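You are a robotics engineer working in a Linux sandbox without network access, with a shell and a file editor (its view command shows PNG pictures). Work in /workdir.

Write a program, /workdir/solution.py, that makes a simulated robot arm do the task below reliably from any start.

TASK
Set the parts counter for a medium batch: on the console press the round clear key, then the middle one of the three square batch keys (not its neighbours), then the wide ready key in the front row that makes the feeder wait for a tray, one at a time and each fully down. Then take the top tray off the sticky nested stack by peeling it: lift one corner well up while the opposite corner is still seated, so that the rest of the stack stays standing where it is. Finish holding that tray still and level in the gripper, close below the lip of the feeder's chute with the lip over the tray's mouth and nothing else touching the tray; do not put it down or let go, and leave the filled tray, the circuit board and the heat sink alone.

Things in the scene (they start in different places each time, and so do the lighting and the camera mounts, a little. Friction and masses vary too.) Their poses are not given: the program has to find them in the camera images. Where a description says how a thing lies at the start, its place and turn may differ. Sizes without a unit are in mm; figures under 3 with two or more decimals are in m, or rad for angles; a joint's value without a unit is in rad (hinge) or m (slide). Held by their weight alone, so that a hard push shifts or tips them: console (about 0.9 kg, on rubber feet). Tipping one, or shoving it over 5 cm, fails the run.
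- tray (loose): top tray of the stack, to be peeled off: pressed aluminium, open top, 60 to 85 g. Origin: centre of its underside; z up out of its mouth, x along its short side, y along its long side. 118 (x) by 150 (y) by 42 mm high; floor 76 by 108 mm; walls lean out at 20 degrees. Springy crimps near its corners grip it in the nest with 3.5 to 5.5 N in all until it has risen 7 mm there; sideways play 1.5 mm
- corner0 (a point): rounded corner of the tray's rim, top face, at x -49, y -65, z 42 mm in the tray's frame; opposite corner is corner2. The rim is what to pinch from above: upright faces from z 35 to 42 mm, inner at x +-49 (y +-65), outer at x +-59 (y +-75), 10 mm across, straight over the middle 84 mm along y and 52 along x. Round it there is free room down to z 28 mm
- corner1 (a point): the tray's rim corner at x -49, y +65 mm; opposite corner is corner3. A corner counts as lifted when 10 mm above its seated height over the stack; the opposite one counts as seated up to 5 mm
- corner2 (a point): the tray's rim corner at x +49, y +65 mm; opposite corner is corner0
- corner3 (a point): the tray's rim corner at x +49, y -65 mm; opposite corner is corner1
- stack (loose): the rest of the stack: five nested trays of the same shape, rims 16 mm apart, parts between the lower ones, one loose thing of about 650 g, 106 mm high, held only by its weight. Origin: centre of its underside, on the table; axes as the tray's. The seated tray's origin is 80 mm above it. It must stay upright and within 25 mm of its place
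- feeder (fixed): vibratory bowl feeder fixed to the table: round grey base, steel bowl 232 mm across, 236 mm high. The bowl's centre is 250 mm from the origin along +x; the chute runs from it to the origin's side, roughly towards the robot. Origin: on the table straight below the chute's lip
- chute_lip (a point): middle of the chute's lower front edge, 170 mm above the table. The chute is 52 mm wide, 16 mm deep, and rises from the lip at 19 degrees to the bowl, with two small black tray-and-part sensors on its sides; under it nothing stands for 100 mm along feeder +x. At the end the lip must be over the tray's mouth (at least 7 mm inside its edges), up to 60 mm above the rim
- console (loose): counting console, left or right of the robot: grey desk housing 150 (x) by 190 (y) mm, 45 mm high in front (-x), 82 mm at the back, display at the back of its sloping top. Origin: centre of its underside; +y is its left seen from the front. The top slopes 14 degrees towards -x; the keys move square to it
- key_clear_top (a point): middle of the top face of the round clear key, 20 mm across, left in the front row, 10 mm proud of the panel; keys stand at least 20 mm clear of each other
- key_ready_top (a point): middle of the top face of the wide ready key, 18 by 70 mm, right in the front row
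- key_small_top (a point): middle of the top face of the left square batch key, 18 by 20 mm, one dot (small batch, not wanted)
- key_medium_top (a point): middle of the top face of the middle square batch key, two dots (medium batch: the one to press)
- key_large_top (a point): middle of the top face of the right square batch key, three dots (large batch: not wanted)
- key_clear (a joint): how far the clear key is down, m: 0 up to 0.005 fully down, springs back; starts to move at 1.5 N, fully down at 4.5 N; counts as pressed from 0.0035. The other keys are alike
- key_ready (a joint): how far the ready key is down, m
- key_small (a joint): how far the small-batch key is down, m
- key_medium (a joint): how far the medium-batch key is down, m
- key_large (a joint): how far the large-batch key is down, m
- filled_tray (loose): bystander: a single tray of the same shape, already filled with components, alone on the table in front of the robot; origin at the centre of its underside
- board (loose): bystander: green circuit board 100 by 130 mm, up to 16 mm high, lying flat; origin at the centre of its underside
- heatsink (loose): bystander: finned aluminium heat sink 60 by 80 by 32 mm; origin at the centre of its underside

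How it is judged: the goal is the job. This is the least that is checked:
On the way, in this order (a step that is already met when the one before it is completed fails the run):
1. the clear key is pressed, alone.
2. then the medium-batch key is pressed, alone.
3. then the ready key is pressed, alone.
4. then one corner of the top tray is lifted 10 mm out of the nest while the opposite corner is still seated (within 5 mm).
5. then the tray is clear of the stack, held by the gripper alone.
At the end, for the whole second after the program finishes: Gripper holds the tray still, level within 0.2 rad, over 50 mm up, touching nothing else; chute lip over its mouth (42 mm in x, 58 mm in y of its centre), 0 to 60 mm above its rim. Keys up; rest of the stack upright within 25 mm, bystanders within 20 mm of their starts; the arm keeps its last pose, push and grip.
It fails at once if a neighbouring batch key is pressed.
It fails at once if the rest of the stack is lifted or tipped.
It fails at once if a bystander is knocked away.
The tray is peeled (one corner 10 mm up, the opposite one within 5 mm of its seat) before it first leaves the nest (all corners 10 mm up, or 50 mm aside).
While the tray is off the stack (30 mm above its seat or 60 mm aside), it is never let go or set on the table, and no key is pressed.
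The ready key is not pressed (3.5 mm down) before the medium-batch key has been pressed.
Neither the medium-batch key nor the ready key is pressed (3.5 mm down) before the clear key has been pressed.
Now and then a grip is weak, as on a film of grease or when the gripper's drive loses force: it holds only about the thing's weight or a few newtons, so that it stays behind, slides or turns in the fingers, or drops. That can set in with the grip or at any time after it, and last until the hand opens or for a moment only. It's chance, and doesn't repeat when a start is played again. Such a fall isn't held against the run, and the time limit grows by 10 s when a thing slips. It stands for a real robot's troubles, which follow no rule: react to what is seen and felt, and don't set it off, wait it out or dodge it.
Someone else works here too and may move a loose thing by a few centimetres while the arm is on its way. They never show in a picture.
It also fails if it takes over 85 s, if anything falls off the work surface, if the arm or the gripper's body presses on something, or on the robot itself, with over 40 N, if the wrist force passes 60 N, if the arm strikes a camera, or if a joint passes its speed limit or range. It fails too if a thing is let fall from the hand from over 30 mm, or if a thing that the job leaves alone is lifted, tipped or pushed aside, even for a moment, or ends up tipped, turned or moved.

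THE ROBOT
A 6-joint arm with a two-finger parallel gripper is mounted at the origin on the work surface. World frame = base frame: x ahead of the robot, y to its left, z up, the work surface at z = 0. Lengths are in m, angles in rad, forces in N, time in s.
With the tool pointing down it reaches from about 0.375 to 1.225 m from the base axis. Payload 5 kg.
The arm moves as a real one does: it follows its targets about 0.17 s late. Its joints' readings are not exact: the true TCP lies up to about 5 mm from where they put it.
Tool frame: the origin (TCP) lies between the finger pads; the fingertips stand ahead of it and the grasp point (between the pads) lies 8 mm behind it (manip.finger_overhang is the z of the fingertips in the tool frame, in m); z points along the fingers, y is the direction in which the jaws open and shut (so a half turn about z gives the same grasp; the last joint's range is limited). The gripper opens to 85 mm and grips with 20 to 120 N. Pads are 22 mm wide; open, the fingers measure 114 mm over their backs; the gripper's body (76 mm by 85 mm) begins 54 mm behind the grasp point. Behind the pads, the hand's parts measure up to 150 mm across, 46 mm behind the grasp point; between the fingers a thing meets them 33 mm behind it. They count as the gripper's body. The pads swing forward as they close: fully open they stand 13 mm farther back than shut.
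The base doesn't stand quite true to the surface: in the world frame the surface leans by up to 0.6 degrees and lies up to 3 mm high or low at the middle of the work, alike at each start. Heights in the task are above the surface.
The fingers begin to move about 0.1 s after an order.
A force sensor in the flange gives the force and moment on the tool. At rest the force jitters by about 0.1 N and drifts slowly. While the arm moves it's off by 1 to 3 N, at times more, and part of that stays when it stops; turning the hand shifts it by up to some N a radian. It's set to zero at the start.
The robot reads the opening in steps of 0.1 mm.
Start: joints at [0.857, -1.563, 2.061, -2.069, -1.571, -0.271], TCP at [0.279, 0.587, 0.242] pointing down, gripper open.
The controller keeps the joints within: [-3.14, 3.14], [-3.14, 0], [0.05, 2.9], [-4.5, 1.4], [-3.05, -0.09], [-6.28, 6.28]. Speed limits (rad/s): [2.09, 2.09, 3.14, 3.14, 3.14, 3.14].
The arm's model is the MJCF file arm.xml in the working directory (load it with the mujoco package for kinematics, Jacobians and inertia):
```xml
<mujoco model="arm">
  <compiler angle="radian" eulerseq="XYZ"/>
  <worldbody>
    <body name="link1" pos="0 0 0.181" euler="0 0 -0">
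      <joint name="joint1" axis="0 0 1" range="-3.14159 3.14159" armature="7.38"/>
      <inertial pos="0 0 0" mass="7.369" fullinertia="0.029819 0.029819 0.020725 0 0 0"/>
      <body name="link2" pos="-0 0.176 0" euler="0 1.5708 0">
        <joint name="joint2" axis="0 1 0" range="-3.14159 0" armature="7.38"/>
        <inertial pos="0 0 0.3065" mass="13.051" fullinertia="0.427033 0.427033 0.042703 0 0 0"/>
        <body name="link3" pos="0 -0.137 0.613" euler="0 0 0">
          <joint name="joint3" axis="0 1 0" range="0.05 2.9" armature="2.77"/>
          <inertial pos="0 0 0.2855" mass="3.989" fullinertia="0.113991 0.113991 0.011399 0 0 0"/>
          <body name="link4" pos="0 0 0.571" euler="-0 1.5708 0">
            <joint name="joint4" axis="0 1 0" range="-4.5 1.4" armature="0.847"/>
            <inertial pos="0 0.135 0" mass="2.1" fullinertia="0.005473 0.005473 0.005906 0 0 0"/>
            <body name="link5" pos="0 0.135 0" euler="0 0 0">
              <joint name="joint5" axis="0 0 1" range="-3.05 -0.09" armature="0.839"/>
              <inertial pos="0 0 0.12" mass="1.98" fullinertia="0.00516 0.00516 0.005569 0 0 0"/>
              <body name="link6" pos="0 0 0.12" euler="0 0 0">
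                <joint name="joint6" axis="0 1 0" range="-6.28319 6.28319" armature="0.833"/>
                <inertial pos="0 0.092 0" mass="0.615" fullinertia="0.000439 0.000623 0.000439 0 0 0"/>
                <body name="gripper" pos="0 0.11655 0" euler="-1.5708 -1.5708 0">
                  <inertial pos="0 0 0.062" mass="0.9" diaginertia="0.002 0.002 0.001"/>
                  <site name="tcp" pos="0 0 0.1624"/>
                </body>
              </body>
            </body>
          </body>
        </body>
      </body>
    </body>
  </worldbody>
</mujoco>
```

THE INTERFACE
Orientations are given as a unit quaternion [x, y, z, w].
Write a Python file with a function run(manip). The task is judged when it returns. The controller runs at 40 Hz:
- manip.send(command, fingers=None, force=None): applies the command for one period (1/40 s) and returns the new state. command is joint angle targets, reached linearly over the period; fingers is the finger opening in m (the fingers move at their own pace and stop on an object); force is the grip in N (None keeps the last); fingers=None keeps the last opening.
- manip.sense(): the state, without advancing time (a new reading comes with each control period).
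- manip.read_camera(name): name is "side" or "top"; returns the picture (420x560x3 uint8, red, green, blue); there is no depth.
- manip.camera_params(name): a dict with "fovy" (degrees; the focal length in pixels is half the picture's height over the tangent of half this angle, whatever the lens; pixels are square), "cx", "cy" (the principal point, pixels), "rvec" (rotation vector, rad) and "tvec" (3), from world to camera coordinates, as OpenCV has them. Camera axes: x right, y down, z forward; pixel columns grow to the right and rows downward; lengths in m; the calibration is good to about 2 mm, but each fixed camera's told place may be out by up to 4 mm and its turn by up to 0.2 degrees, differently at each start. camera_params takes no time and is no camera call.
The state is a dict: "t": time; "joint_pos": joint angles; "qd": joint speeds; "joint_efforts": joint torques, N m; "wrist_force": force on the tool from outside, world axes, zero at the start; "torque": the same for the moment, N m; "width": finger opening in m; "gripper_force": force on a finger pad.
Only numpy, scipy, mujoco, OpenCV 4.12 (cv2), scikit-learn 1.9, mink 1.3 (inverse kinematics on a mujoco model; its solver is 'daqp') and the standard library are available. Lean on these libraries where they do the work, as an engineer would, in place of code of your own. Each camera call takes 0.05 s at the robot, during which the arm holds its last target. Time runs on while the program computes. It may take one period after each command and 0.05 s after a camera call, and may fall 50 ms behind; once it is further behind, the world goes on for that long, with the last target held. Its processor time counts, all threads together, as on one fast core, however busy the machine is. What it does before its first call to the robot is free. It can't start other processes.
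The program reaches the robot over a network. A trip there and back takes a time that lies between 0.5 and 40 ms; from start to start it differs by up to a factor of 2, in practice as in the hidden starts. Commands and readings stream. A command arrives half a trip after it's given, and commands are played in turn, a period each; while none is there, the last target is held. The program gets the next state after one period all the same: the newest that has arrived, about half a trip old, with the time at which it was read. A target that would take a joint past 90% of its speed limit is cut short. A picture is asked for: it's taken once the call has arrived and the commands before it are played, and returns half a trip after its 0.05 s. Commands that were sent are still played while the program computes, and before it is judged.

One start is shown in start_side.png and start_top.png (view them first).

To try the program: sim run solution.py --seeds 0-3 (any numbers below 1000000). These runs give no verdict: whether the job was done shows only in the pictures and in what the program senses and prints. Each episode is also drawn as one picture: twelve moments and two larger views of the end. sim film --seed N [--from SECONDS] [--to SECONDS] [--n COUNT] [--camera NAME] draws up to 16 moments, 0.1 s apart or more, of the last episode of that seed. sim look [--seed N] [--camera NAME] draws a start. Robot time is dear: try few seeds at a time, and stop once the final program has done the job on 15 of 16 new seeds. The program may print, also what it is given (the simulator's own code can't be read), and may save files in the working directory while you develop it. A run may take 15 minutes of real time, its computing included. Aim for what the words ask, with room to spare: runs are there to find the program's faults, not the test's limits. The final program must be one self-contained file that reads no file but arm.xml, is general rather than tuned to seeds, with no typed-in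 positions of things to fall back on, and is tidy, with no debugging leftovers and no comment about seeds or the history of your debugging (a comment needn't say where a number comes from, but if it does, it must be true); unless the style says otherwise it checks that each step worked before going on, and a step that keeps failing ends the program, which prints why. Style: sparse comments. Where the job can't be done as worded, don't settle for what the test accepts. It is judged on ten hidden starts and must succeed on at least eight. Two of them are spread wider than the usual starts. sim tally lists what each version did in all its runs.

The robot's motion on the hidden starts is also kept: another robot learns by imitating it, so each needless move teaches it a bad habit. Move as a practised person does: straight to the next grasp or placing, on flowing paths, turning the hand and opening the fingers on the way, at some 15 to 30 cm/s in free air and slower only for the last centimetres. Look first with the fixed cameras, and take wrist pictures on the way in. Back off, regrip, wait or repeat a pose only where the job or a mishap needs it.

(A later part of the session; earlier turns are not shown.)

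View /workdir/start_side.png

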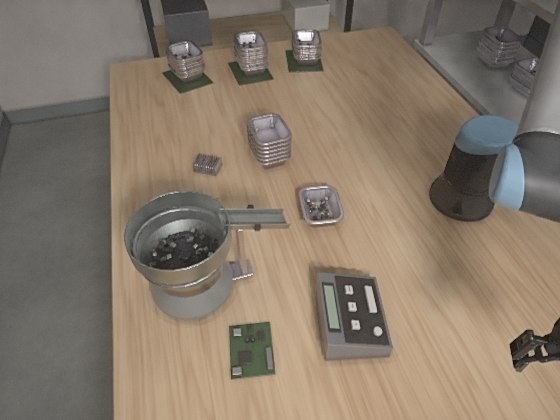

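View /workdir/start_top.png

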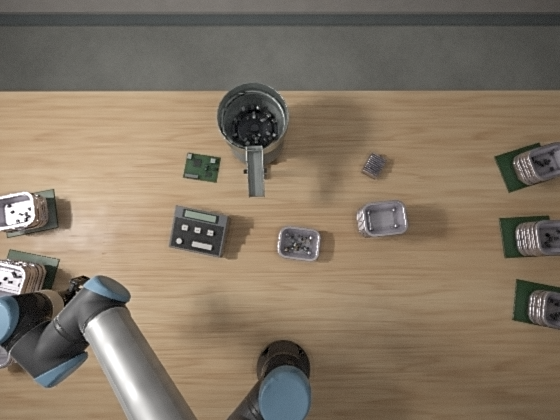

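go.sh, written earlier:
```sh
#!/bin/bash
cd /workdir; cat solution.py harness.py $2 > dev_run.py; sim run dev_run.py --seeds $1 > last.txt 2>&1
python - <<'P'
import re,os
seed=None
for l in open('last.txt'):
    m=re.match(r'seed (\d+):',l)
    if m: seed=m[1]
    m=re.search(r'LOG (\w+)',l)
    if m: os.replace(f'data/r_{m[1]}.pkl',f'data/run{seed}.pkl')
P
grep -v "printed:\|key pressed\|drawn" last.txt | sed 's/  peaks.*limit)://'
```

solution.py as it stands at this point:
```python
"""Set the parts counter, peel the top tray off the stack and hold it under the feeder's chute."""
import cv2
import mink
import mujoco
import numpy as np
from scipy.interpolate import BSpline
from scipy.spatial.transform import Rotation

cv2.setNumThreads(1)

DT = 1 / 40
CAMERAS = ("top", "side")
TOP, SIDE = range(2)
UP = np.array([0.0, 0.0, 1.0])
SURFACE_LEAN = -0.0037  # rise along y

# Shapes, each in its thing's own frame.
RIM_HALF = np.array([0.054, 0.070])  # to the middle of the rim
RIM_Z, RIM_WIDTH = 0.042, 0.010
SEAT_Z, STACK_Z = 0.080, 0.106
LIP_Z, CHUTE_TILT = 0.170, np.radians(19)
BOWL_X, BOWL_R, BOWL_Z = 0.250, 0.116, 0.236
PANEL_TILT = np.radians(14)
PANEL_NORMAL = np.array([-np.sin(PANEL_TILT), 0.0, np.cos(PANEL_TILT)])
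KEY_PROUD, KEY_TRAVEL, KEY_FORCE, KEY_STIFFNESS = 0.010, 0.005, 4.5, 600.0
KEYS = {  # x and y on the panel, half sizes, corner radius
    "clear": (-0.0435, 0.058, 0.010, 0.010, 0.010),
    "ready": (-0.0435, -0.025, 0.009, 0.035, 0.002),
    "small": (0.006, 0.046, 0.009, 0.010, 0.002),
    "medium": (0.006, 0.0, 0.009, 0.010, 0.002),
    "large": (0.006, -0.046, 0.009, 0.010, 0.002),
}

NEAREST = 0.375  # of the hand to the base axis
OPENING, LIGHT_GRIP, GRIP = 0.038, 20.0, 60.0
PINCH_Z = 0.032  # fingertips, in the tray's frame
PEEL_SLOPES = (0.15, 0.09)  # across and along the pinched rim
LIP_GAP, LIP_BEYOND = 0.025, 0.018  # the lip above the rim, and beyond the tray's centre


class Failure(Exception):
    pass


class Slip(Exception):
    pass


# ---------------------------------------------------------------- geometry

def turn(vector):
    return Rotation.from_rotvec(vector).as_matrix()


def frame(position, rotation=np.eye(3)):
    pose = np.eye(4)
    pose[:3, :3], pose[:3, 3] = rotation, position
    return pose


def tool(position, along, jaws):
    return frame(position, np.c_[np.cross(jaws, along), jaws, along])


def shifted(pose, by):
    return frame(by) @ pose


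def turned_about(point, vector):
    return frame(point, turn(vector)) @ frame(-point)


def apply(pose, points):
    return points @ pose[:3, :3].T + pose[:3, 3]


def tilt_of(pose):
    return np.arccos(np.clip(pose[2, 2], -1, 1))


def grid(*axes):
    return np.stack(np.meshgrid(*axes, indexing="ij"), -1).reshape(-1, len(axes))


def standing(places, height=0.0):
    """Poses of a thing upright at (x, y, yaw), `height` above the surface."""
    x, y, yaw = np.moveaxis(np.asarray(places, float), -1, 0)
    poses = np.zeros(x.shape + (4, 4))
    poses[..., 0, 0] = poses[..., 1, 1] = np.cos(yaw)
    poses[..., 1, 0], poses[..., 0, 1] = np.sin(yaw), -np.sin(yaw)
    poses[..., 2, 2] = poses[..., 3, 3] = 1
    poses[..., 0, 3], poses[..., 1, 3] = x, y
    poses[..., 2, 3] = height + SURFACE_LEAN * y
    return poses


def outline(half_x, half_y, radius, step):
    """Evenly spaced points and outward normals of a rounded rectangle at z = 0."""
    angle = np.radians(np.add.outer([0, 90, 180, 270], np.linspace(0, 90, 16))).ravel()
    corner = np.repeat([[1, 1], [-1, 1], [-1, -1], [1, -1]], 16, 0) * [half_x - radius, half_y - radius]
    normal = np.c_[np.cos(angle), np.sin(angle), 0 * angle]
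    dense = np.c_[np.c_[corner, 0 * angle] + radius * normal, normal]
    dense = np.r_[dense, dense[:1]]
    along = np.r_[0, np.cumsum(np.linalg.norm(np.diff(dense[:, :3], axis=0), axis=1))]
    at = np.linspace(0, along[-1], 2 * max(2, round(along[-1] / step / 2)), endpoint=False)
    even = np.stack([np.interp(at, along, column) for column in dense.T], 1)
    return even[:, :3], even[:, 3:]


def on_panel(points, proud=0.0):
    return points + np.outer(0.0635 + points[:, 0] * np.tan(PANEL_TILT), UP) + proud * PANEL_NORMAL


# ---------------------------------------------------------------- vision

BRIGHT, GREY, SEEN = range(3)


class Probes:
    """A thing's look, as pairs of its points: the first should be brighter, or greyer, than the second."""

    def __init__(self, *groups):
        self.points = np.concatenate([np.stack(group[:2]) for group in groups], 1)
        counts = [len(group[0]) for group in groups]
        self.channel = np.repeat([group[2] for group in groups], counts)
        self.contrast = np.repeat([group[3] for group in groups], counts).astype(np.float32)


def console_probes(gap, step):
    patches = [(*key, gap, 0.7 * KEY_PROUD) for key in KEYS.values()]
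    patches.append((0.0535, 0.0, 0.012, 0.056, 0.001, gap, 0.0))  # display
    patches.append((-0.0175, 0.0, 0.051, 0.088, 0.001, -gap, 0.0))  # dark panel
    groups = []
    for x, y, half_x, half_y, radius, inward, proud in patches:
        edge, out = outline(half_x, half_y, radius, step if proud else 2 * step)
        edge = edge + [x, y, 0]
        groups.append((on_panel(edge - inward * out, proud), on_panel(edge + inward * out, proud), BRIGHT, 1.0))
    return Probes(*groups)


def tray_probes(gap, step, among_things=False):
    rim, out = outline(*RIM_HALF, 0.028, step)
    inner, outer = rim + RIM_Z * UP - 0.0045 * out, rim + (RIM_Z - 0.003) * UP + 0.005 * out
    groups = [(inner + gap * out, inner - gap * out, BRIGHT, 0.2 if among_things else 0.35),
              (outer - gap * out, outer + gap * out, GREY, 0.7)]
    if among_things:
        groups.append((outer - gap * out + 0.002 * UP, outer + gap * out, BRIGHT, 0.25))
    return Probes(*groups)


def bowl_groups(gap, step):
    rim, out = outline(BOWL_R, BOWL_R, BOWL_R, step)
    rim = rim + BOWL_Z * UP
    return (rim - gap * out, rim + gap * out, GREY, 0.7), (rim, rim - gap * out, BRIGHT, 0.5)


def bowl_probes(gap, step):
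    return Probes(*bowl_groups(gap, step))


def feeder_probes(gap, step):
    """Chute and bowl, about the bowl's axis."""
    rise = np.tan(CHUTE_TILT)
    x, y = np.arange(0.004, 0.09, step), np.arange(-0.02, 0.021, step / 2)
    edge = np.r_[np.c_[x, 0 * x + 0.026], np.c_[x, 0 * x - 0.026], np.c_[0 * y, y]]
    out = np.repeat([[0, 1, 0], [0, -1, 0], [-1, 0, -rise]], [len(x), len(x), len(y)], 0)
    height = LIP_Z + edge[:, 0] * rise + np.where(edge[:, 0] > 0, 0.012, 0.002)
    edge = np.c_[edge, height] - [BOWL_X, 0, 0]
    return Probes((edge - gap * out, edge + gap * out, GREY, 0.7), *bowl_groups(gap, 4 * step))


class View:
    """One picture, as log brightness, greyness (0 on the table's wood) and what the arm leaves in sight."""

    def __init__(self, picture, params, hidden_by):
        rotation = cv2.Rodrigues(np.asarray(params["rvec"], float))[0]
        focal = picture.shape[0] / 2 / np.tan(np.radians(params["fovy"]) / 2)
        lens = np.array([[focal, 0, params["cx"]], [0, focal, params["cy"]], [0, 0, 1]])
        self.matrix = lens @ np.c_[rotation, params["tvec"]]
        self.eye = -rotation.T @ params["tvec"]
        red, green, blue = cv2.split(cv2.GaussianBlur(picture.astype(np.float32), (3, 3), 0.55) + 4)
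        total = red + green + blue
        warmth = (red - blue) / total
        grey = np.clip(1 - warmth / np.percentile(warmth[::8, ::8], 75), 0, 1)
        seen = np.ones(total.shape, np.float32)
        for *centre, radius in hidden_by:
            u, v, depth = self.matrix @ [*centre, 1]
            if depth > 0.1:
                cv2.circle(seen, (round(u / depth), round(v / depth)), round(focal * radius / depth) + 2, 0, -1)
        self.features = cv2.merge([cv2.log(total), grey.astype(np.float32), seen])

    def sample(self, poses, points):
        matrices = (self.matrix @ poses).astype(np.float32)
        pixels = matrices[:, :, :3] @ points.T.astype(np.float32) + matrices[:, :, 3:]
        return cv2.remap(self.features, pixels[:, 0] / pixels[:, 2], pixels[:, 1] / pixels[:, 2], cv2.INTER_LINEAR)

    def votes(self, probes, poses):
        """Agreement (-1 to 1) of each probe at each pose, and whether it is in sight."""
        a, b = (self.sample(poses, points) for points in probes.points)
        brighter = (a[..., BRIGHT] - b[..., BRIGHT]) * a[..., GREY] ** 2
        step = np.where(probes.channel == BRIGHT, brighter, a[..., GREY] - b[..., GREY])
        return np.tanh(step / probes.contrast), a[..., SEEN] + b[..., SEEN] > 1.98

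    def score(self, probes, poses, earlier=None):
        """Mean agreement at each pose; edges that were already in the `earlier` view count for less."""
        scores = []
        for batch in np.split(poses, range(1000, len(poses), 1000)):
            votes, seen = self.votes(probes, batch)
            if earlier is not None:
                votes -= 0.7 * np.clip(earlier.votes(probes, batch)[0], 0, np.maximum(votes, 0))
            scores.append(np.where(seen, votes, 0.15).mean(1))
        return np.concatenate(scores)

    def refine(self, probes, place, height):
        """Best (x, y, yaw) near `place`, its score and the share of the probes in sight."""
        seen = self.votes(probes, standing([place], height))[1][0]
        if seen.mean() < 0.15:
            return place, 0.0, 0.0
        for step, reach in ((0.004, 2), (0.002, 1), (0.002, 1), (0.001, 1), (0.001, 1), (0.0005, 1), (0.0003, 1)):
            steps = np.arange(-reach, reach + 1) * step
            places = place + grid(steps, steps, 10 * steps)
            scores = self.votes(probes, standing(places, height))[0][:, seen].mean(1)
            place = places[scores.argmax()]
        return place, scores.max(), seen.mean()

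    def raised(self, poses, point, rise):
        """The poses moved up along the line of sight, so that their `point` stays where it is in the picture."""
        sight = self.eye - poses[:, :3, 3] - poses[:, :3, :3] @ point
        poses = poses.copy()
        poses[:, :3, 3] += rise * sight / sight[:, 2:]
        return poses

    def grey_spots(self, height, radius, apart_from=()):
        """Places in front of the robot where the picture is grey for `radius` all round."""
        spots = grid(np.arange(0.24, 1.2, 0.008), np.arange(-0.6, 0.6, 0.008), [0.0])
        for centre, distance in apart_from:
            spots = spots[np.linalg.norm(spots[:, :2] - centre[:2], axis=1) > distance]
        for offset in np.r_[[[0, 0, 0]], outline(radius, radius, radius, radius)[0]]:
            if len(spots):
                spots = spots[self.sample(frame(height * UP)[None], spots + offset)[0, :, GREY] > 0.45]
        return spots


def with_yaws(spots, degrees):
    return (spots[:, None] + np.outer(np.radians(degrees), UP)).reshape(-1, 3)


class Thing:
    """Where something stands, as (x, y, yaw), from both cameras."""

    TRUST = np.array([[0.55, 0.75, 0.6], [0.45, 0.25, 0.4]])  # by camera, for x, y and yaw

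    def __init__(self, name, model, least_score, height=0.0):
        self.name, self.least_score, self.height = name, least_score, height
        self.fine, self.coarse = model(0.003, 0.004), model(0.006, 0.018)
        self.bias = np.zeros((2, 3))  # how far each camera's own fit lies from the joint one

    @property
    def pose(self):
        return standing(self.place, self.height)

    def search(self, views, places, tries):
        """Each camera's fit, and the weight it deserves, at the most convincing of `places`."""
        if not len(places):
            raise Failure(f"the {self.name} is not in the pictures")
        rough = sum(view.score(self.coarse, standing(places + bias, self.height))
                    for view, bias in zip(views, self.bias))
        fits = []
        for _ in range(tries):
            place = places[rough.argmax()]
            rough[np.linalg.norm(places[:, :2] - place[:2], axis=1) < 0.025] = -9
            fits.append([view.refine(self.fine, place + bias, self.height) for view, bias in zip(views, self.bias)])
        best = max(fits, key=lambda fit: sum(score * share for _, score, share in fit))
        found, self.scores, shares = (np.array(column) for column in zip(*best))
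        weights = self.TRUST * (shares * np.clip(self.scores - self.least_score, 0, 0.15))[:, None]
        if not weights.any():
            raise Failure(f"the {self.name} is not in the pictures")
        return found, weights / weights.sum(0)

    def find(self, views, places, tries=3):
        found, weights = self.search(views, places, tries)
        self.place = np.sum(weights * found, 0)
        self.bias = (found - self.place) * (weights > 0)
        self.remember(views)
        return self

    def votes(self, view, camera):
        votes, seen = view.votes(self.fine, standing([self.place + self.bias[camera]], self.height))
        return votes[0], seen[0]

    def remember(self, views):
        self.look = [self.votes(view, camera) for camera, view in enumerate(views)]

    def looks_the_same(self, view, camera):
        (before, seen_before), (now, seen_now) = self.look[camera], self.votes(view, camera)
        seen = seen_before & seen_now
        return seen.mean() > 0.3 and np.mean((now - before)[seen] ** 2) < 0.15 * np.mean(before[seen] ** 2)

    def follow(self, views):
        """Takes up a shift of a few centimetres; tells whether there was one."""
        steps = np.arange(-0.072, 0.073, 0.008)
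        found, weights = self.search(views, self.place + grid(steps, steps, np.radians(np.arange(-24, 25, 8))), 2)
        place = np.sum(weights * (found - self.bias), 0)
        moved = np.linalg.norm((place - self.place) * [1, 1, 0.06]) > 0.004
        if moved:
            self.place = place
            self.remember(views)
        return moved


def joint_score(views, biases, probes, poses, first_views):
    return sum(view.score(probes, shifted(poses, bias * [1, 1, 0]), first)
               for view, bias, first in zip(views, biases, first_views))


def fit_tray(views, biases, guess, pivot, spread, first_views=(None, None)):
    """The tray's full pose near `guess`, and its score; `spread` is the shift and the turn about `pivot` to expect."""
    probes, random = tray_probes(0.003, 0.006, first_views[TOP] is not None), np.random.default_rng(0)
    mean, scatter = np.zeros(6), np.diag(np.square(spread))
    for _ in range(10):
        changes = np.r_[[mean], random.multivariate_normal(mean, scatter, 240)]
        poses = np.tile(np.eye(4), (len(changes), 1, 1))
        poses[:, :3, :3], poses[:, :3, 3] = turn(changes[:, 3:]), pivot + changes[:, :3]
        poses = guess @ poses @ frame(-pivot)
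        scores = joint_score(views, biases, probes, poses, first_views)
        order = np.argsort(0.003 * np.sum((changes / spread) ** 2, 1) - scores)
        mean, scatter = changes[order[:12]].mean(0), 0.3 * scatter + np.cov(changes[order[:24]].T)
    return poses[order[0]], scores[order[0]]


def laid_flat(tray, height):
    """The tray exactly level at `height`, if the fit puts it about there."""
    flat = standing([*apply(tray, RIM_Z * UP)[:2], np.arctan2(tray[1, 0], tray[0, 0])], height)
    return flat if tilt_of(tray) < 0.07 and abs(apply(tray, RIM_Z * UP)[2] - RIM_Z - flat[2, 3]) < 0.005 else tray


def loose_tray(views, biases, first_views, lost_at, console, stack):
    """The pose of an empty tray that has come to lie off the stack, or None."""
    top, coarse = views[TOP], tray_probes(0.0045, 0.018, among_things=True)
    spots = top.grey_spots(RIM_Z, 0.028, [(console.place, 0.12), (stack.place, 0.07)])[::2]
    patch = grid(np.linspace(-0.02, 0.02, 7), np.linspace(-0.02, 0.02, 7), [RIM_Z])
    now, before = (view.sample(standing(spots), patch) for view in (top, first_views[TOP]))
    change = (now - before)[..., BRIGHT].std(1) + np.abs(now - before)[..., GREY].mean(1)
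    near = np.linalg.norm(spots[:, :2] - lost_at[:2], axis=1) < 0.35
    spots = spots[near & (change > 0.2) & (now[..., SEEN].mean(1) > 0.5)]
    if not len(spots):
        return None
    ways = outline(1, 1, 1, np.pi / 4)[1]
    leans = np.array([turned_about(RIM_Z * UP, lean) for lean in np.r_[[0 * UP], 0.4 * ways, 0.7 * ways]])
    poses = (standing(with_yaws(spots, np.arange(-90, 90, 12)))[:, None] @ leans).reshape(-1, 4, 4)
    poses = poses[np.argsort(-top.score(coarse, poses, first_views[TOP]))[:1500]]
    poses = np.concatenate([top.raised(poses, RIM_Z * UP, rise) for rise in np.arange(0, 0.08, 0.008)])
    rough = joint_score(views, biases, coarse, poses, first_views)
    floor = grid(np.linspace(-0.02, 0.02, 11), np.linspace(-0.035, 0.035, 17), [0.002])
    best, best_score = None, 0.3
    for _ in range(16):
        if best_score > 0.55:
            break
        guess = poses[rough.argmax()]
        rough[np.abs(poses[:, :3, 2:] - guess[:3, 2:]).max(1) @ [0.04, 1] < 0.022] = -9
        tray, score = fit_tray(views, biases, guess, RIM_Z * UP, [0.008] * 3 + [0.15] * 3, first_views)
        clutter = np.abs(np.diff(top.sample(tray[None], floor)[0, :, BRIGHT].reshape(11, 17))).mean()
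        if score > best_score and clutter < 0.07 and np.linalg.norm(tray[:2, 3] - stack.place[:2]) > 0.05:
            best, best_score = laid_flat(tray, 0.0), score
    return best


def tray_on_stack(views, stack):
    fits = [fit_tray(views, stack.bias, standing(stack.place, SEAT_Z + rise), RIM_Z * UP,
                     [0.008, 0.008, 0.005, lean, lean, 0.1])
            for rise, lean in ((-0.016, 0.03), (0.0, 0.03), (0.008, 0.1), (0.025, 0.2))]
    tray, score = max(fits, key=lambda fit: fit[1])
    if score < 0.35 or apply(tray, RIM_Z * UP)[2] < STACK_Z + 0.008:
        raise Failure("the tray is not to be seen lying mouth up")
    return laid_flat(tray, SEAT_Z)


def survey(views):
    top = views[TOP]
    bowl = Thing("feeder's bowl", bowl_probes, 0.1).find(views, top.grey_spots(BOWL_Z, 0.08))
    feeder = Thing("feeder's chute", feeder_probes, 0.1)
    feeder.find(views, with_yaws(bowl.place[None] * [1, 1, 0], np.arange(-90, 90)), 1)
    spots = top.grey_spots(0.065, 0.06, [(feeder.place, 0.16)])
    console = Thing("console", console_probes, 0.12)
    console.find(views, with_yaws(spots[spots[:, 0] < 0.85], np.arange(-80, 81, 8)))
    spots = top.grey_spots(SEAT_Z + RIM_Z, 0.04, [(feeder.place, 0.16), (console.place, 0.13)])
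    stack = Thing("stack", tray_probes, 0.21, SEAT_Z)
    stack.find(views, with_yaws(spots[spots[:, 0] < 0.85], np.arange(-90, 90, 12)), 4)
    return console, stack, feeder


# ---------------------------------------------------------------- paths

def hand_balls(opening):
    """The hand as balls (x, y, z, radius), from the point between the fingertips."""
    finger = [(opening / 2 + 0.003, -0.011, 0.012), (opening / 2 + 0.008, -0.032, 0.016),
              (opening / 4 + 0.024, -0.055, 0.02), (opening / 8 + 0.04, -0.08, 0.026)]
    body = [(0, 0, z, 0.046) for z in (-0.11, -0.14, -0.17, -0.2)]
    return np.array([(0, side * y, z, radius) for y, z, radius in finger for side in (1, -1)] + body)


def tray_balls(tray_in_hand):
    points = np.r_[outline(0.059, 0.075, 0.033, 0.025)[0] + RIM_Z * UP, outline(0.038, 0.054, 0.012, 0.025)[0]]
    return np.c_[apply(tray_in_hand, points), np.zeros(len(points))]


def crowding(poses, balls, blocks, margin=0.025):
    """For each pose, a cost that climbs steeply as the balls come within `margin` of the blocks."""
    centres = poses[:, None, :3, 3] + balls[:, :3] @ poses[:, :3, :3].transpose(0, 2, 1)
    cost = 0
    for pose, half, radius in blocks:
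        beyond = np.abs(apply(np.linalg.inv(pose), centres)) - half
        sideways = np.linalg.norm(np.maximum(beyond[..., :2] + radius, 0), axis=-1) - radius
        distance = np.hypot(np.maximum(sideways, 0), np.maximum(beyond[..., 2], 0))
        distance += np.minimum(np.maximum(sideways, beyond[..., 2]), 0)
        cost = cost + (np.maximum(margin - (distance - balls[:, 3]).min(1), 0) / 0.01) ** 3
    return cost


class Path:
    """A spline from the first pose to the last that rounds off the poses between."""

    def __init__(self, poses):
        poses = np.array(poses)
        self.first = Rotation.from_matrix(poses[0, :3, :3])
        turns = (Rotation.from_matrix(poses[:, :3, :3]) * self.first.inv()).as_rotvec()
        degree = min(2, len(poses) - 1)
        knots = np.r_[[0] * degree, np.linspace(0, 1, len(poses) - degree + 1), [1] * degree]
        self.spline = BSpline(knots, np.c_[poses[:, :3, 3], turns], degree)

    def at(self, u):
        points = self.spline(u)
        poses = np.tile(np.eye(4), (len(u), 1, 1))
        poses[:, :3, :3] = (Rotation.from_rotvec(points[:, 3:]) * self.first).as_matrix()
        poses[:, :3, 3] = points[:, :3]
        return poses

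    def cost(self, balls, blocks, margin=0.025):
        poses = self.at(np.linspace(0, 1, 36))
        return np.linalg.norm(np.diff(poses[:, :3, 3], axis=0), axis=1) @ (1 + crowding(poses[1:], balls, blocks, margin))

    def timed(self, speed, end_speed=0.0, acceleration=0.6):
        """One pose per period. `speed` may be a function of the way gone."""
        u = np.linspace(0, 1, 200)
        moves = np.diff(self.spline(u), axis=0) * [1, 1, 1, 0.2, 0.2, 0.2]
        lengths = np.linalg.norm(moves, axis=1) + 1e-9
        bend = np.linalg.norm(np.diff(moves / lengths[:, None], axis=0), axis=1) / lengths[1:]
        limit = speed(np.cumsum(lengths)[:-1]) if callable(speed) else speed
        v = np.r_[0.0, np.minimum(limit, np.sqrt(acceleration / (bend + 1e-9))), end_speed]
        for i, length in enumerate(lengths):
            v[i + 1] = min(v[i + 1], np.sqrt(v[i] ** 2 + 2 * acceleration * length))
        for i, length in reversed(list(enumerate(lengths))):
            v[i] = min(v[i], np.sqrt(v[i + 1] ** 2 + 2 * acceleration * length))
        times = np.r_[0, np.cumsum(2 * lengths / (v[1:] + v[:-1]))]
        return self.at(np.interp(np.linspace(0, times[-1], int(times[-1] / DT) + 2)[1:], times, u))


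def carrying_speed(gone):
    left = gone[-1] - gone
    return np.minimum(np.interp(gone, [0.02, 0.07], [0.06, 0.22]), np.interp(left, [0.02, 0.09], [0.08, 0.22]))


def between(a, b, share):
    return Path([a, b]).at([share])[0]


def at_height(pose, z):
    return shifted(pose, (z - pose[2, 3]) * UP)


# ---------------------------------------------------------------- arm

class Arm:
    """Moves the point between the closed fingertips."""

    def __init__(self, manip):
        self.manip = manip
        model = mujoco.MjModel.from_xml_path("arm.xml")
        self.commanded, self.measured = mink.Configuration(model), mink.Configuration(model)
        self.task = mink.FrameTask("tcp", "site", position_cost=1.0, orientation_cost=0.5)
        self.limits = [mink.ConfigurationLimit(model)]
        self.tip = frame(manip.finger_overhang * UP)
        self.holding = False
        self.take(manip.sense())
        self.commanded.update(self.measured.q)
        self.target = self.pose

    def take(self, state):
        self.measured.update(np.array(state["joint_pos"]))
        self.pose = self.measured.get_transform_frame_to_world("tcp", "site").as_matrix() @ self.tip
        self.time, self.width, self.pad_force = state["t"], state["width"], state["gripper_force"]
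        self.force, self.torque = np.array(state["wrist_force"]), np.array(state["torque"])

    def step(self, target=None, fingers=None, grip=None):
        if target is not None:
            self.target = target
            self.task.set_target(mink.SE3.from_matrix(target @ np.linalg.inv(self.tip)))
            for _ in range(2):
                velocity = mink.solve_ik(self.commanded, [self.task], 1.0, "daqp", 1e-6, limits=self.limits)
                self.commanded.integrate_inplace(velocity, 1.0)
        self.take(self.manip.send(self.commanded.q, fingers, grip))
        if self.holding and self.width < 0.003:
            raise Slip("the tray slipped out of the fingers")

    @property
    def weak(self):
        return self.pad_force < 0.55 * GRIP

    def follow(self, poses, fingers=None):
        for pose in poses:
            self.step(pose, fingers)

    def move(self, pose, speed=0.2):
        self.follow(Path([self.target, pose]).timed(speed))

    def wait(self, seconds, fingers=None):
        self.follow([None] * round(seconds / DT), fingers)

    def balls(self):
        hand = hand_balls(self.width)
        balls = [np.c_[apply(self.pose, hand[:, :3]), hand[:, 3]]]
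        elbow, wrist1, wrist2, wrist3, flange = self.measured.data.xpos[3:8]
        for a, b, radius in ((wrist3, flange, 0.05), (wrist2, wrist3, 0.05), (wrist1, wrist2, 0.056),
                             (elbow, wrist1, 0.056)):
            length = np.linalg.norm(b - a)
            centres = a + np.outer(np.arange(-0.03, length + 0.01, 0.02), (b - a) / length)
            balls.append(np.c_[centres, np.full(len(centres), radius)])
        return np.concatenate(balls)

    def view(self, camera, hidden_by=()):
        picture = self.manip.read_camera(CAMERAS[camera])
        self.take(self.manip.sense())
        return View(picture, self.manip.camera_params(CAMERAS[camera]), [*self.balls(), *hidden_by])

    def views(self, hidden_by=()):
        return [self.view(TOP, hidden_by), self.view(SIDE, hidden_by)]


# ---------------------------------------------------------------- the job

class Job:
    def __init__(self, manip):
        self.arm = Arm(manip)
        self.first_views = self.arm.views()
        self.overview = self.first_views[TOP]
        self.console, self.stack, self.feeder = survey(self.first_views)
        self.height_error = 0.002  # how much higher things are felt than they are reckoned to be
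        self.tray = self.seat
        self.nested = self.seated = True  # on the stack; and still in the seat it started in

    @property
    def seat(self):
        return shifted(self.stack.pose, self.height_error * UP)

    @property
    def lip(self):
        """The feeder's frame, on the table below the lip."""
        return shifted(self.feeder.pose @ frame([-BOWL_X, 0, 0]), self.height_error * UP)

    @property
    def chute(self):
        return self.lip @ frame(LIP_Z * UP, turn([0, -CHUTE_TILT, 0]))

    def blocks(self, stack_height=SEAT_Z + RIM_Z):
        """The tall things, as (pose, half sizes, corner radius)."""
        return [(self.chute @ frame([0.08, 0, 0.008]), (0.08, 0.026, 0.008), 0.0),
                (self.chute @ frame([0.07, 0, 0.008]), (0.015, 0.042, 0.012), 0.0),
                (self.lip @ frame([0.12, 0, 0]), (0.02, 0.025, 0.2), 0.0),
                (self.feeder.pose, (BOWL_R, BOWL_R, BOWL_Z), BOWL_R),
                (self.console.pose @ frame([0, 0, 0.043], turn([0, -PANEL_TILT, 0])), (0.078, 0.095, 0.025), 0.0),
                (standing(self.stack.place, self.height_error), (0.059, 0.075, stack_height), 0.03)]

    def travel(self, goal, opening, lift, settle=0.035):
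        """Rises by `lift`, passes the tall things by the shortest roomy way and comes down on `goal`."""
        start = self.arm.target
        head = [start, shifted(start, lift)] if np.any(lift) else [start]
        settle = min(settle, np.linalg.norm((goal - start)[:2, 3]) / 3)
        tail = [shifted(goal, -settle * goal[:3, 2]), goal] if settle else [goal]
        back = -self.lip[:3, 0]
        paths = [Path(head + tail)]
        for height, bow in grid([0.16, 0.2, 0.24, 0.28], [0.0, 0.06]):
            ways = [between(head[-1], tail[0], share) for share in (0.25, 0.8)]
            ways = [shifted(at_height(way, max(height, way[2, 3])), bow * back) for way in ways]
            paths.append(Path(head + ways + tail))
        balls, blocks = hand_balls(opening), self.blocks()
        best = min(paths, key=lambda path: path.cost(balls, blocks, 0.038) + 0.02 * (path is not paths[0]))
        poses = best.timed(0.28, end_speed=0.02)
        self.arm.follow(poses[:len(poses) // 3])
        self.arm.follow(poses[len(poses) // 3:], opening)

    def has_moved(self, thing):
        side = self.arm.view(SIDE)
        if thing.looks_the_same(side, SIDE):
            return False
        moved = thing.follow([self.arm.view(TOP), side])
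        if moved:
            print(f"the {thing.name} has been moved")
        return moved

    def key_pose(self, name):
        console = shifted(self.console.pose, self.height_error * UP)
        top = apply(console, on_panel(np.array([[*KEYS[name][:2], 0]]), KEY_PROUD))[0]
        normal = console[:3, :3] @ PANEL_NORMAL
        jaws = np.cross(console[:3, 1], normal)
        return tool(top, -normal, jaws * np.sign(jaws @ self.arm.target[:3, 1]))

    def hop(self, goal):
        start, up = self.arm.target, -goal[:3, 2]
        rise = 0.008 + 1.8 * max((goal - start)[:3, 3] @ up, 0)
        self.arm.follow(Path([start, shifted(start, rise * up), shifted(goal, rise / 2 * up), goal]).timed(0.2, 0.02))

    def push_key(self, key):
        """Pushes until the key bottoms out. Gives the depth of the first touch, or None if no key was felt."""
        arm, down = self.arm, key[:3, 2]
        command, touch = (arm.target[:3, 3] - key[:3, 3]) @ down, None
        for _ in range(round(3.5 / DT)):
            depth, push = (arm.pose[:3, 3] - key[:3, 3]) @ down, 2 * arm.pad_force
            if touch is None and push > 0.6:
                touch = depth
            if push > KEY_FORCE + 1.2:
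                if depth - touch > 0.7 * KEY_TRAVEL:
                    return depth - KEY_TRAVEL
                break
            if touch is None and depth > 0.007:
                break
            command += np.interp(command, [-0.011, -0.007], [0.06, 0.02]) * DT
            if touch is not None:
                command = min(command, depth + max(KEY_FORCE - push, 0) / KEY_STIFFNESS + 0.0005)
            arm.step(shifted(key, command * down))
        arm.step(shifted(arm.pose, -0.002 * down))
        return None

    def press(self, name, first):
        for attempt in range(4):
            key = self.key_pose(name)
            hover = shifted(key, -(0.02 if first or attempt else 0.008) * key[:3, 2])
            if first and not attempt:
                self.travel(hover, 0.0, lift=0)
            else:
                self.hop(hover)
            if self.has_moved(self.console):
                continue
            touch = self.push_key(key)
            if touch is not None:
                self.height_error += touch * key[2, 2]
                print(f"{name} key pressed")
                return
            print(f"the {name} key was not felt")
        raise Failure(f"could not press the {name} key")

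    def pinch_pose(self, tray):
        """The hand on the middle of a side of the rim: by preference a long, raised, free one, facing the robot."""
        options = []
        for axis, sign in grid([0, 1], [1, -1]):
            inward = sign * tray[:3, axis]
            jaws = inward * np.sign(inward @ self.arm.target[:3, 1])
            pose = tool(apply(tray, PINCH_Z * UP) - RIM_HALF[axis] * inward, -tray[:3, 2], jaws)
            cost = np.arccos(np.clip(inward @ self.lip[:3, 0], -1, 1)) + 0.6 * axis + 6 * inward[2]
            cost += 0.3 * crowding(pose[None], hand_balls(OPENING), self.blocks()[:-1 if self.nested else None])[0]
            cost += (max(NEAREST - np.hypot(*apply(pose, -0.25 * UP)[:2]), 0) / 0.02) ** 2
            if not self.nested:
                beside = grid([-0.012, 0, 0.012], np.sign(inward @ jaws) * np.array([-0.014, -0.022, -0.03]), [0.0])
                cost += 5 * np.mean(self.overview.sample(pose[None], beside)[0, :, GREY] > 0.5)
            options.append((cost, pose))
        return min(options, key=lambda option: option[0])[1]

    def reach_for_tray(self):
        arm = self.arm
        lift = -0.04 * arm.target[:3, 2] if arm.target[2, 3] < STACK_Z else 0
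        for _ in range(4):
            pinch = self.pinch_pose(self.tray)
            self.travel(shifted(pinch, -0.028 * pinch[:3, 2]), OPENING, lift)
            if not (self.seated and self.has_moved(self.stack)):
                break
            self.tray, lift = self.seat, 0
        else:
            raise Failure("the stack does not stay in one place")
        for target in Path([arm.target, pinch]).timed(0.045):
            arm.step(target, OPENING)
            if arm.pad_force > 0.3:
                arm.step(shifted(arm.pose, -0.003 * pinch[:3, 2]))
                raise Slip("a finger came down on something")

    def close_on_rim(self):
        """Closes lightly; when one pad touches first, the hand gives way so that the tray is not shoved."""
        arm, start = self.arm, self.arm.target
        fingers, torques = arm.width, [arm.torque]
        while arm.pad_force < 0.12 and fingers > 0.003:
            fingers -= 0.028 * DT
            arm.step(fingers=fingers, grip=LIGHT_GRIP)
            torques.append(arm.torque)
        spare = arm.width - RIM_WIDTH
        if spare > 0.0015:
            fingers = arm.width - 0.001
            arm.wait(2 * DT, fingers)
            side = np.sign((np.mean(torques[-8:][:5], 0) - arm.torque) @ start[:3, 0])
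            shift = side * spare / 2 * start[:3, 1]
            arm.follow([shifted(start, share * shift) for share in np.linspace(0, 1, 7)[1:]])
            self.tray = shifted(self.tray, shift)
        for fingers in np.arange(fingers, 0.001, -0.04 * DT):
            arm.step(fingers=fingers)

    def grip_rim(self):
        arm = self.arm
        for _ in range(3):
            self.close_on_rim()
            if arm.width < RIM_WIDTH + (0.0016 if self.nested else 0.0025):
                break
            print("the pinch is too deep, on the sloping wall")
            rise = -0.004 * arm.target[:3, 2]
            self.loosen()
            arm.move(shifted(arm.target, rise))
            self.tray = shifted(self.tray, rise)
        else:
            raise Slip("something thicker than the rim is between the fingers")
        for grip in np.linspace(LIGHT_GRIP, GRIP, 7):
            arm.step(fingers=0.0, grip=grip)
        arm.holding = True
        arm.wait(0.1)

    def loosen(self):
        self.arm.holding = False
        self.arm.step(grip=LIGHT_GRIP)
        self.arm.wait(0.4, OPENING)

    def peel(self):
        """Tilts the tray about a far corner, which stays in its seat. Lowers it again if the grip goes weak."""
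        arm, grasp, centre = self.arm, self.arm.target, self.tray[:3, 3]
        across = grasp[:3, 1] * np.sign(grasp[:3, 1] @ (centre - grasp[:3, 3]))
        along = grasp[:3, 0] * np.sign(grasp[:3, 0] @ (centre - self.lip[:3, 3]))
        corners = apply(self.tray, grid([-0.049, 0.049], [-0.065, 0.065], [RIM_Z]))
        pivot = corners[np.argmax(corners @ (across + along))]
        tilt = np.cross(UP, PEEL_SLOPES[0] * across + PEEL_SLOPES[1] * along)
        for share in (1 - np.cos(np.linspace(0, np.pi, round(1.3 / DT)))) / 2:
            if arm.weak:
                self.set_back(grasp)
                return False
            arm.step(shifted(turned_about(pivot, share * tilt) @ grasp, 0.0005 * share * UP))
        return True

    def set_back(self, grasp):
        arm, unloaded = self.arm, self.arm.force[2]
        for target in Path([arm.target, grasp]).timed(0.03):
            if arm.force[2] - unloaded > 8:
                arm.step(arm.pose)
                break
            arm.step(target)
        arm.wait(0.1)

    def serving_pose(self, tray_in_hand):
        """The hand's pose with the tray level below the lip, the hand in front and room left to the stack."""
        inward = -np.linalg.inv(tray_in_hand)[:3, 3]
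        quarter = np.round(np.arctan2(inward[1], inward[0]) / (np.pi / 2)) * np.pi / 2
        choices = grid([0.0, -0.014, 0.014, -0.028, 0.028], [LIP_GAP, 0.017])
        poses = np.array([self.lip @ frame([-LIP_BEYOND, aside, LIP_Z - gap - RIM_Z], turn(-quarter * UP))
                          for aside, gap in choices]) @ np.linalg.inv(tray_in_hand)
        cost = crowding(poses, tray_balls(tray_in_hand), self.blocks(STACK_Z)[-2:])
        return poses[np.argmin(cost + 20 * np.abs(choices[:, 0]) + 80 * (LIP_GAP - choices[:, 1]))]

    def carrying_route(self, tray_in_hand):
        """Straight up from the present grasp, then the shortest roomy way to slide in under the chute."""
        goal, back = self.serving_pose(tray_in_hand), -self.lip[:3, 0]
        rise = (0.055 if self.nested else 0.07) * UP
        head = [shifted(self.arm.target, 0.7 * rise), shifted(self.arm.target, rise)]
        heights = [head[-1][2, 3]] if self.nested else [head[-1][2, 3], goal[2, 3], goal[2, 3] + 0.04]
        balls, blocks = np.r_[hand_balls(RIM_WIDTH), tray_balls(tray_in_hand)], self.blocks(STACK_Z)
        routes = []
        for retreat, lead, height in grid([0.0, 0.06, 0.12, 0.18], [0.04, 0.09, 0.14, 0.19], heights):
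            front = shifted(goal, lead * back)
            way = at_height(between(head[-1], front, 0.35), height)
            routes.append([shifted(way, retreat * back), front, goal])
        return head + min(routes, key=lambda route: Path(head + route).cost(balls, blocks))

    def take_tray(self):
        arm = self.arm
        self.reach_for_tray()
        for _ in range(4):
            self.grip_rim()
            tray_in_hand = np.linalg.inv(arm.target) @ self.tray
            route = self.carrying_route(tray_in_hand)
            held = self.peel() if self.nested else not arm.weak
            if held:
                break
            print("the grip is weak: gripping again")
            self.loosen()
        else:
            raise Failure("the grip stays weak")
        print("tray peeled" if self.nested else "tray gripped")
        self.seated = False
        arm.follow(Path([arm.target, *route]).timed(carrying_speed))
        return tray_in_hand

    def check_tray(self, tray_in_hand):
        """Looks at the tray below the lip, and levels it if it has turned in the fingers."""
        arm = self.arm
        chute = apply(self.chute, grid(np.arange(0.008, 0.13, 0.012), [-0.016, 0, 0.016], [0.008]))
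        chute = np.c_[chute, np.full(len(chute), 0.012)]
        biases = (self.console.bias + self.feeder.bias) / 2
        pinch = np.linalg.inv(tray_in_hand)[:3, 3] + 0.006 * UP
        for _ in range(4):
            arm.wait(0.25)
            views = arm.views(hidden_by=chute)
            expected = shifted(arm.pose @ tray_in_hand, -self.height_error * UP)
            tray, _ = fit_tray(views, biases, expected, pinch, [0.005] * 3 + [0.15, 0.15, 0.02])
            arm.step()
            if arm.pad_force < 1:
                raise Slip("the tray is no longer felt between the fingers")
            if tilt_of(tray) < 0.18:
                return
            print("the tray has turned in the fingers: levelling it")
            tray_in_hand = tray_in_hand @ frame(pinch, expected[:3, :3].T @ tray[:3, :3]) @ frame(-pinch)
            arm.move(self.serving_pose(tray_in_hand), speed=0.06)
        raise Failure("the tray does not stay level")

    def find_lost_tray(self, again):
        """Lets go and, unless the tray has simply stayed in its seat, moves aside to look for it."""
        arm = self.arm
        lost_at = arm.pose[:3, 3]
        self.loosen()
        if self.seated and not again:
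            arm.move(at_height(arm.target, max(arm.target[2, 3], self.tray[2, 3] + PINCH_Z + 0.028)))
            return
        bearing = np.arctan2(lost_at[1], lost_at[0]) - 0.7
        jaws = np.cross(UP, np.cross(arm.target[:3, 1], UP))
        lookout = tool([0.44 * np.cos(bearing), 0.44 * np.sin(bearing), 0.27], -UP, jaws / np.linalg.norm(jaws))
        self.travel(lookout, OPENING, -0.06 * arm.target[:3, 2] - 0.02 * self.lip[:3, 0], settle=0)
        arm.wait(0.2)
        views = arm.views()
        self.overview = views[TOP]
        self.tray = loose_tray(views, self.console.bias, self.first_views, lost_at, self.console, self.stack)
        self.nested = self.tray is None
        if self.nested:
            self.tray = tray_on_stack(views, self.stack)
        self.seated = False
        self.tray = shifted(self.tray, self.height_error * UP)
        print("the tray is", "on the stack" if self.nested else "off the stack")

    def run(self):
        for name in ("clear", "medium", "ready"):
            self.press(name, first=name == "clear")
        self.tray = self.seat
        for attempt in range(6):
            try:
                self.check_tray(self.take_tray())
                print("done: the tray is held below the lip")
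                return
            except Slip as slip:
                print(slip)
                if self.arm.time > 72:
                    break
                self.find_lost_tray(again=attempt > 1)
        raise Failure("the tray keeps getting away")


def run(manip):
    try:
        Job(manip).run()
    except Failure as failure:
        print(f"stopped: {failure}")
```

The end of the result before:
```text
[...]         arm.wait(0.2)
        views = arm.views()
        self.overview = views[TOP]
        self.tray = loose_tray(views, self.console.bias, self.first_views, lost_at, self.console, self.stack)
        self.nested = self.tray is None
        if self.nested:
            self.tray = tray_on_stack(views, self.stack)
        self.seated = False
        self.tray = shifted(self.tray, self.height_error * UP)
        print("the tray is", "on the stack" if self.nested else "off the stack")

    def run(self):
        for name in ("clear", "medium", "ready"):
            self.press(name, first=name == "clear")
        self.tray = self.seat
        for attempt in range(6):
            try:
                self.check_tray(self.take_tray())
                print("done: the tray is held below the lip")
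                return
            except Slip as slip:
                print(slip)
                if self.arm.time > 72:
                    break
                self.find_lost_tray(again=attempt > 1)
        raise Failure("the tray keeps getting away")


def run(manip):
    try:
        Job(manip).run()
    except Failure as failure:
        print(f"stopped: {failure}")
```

```bash
cd /workdir; python - <<'E'
s=open('solution.py').read()
s=s.replace('''(stack.place, 0.07)])[::2]
''','''(stack.place, 0.07)])[::2]
    if not len(spots):
        return None
''')
s=s.replace('''            tray, _ = fit_tray(views, biases, expected, pinch, [0.005] * 3 + [0.15, 0.15, 0.02])
            arm.step()
            if arm.pad_force < 1:
                raise Slip("the tray is no longer felt between the fingers")
''','''            tray, score = tray_in_fingers(views, biases, expected, pinch)
            arm.step()
            if arm.pad_force < 1:
                raise Slip("the tray is no longer felt between the fingers")
            if score < 0.33:
                raise Failure("the tray is felt between the fingers but not seen below the lip")
''')
s=s.replace('''def survey(views):''','''def tray_in_fingers(views, biases, expected, pinch):
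    """The held tray's pose and score; if it is not where expected, it may have drooped about the pinched rim."""
    hinge = np.cross(pinch, UP) / np.linalg.norm(pinch[:2])
    fits = []
    for droop in (0.0, 0.35, 0.7):
        guess = expected @ turned_about(pinch, droop * hinge)
        fits.append(fit_tray(views, biases, guess, pinch, [0.005] * 3 + [0.15, 0.15, 0.02]))
        if fits[-1][1] > 0.39:
            break
    return max(fits, key=lambda fit: fit[1])


def survey(views):''')
s=s.replace("        self.tray = self.seat\n        self.nested","        self.tray = None\n        self.nested")
open('solution.py','w').write(s)
E
sed -n 436,460p solution.py
cat > x3.py <<'E'

_tt=Job.take_tray
def tt(self):
    ih=_tt(self); p=np.linalg.inv(ih)[:3,3]; v=np.array([0,.4,0]) if self.stack.place[1]>0 else np.array([.25,.15,0])
    wrong=ih@turned_about(p,-v); self.arm.move(self.serving_pose(wrong)); self.true=ih; return wrong
Job.take_tray=tt
_ct=Job.check_tray
def ct(self,ih):
    print('true tilt before %.2f'%tilt_of(self.arm.target@self.true)); _ct(self,ih); print('true tilt after %.2f'%tilt_of(self.arm.target@self.true))
Job.check_tray=ct
E
./go.sh 10,20 x3.py
```

```text

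    def __init__(self, poses):
        poses = np.array(poses)
        self.first = Rotation.from_matrix(poses[0, :3, :3])
        turns = (Rotation.from_matrix(poses[:, :3, :3]) * self.first.inv()).as_rotvec()
        degree = min(2, len(poses) - 1)
        knots = np.r_[[0] * degree, np.linspace(0, 1, len(poses) - degree + 1), [1] * degree]
        self.spline = BSpline(knots, np.c_[poses[:, :3, 3], turns], degree)

    def at(self, u):
        points = self.spline(u)
        poses = np.tile(np.eye(4), (len(u), 1, 1))
        poses[:, :3, :3] = (Rotation.from_rotvec(points[:, 3:]) * self.first).as_matrix()
        poses[:, :3, 3] = points[:, :3]
        return poses

    def cost(self, balls, blocks, margin=0.025):
        poses = self.at(np.linspace(0, 1, 36))
        return np.linalg.norm(np.diff(poses[:, :3, 3], axis=0), axis=1) @ (1 + crowding(poses[1:], balls, blocks, margin))

    def timed(self, speed, end_speed=0.0, acceleration=0.6):
        """One pose per period. `speed` may be a function of the way gone."""
        u = np.linspace(0, 1, 200)
        moves = np.diff(self.spline(u), axis=0) * [1, 1, 1, 0.2, 0.2, 0.2]
        lengths = np.linalg.norm(moves, axis=1) + 1e-9
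seed 10: ran (22.46 s, 0.09 s of it while the program computed)
 {'wrist_N': 17.43, 'joint_speed': 0.33}
    12.0   centring 2.2 mm, width 10.0, pad 19, dz 2.2
    12.4 the grip is weak: gripping again
    14.1   centring 0.0 mm, width 10.0, pad 19, dz 2.2
    15.6 tray peeled
    19.4 true tilt before 0.29
    19.7   in hand [ 0.15  0.22 -0.02] score 0.46
    19.8 the tray has turned in the fingers: levelling it
    21.1   in hand [ 0.07  0.01 -0.01] score 0.50
    21.1 true tilt after 0.12
    21.1 done: the tray is held below the lip
    21.1   WEAK from 12.3 to 12.4, median 2.0 N
    LOG cfd1 console [0.496 0.328 0.269] stack [ 0.444 -0.403 -0.549] feeder [ 0.805 -0.08  -0.171]
seed 20: ran (24.1 s, 0.16 s of it while the program computed)
 {'wrist_N': 15.41, 'joint_speed': 0.44}; upsets: ['console was moved 26 mm at 3.2 s']
    4.1 the console has been moved
    14.7   centring 1.1 mm, width 9.3, pad 20, dz 3.3
    16.3 tray peeled
    20.4 true tilt before 0.40
    20.7   in hand [-0.07  0.41 -0.  ] score 0.37
    20.7   in hand [-0.05  0.1  -0.01] score 0.37
    20.8   in hand [-0.03 -0.23 -0.01] score 0.37
    20.8 the tray has turned in the fingers: levelling it
    22.8   in hand [-0.01 -0.02  0.  ] score 0.53
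    22.8 true tilt after 0.06
    22.8 done: the tray is held below the lip
    LOG 4456 console [ 0.475 -0.313  0.386] stack [ 0.542  0.337 -0.066] feeder [ 0.925 -0.087 -0.012]
2 run
```

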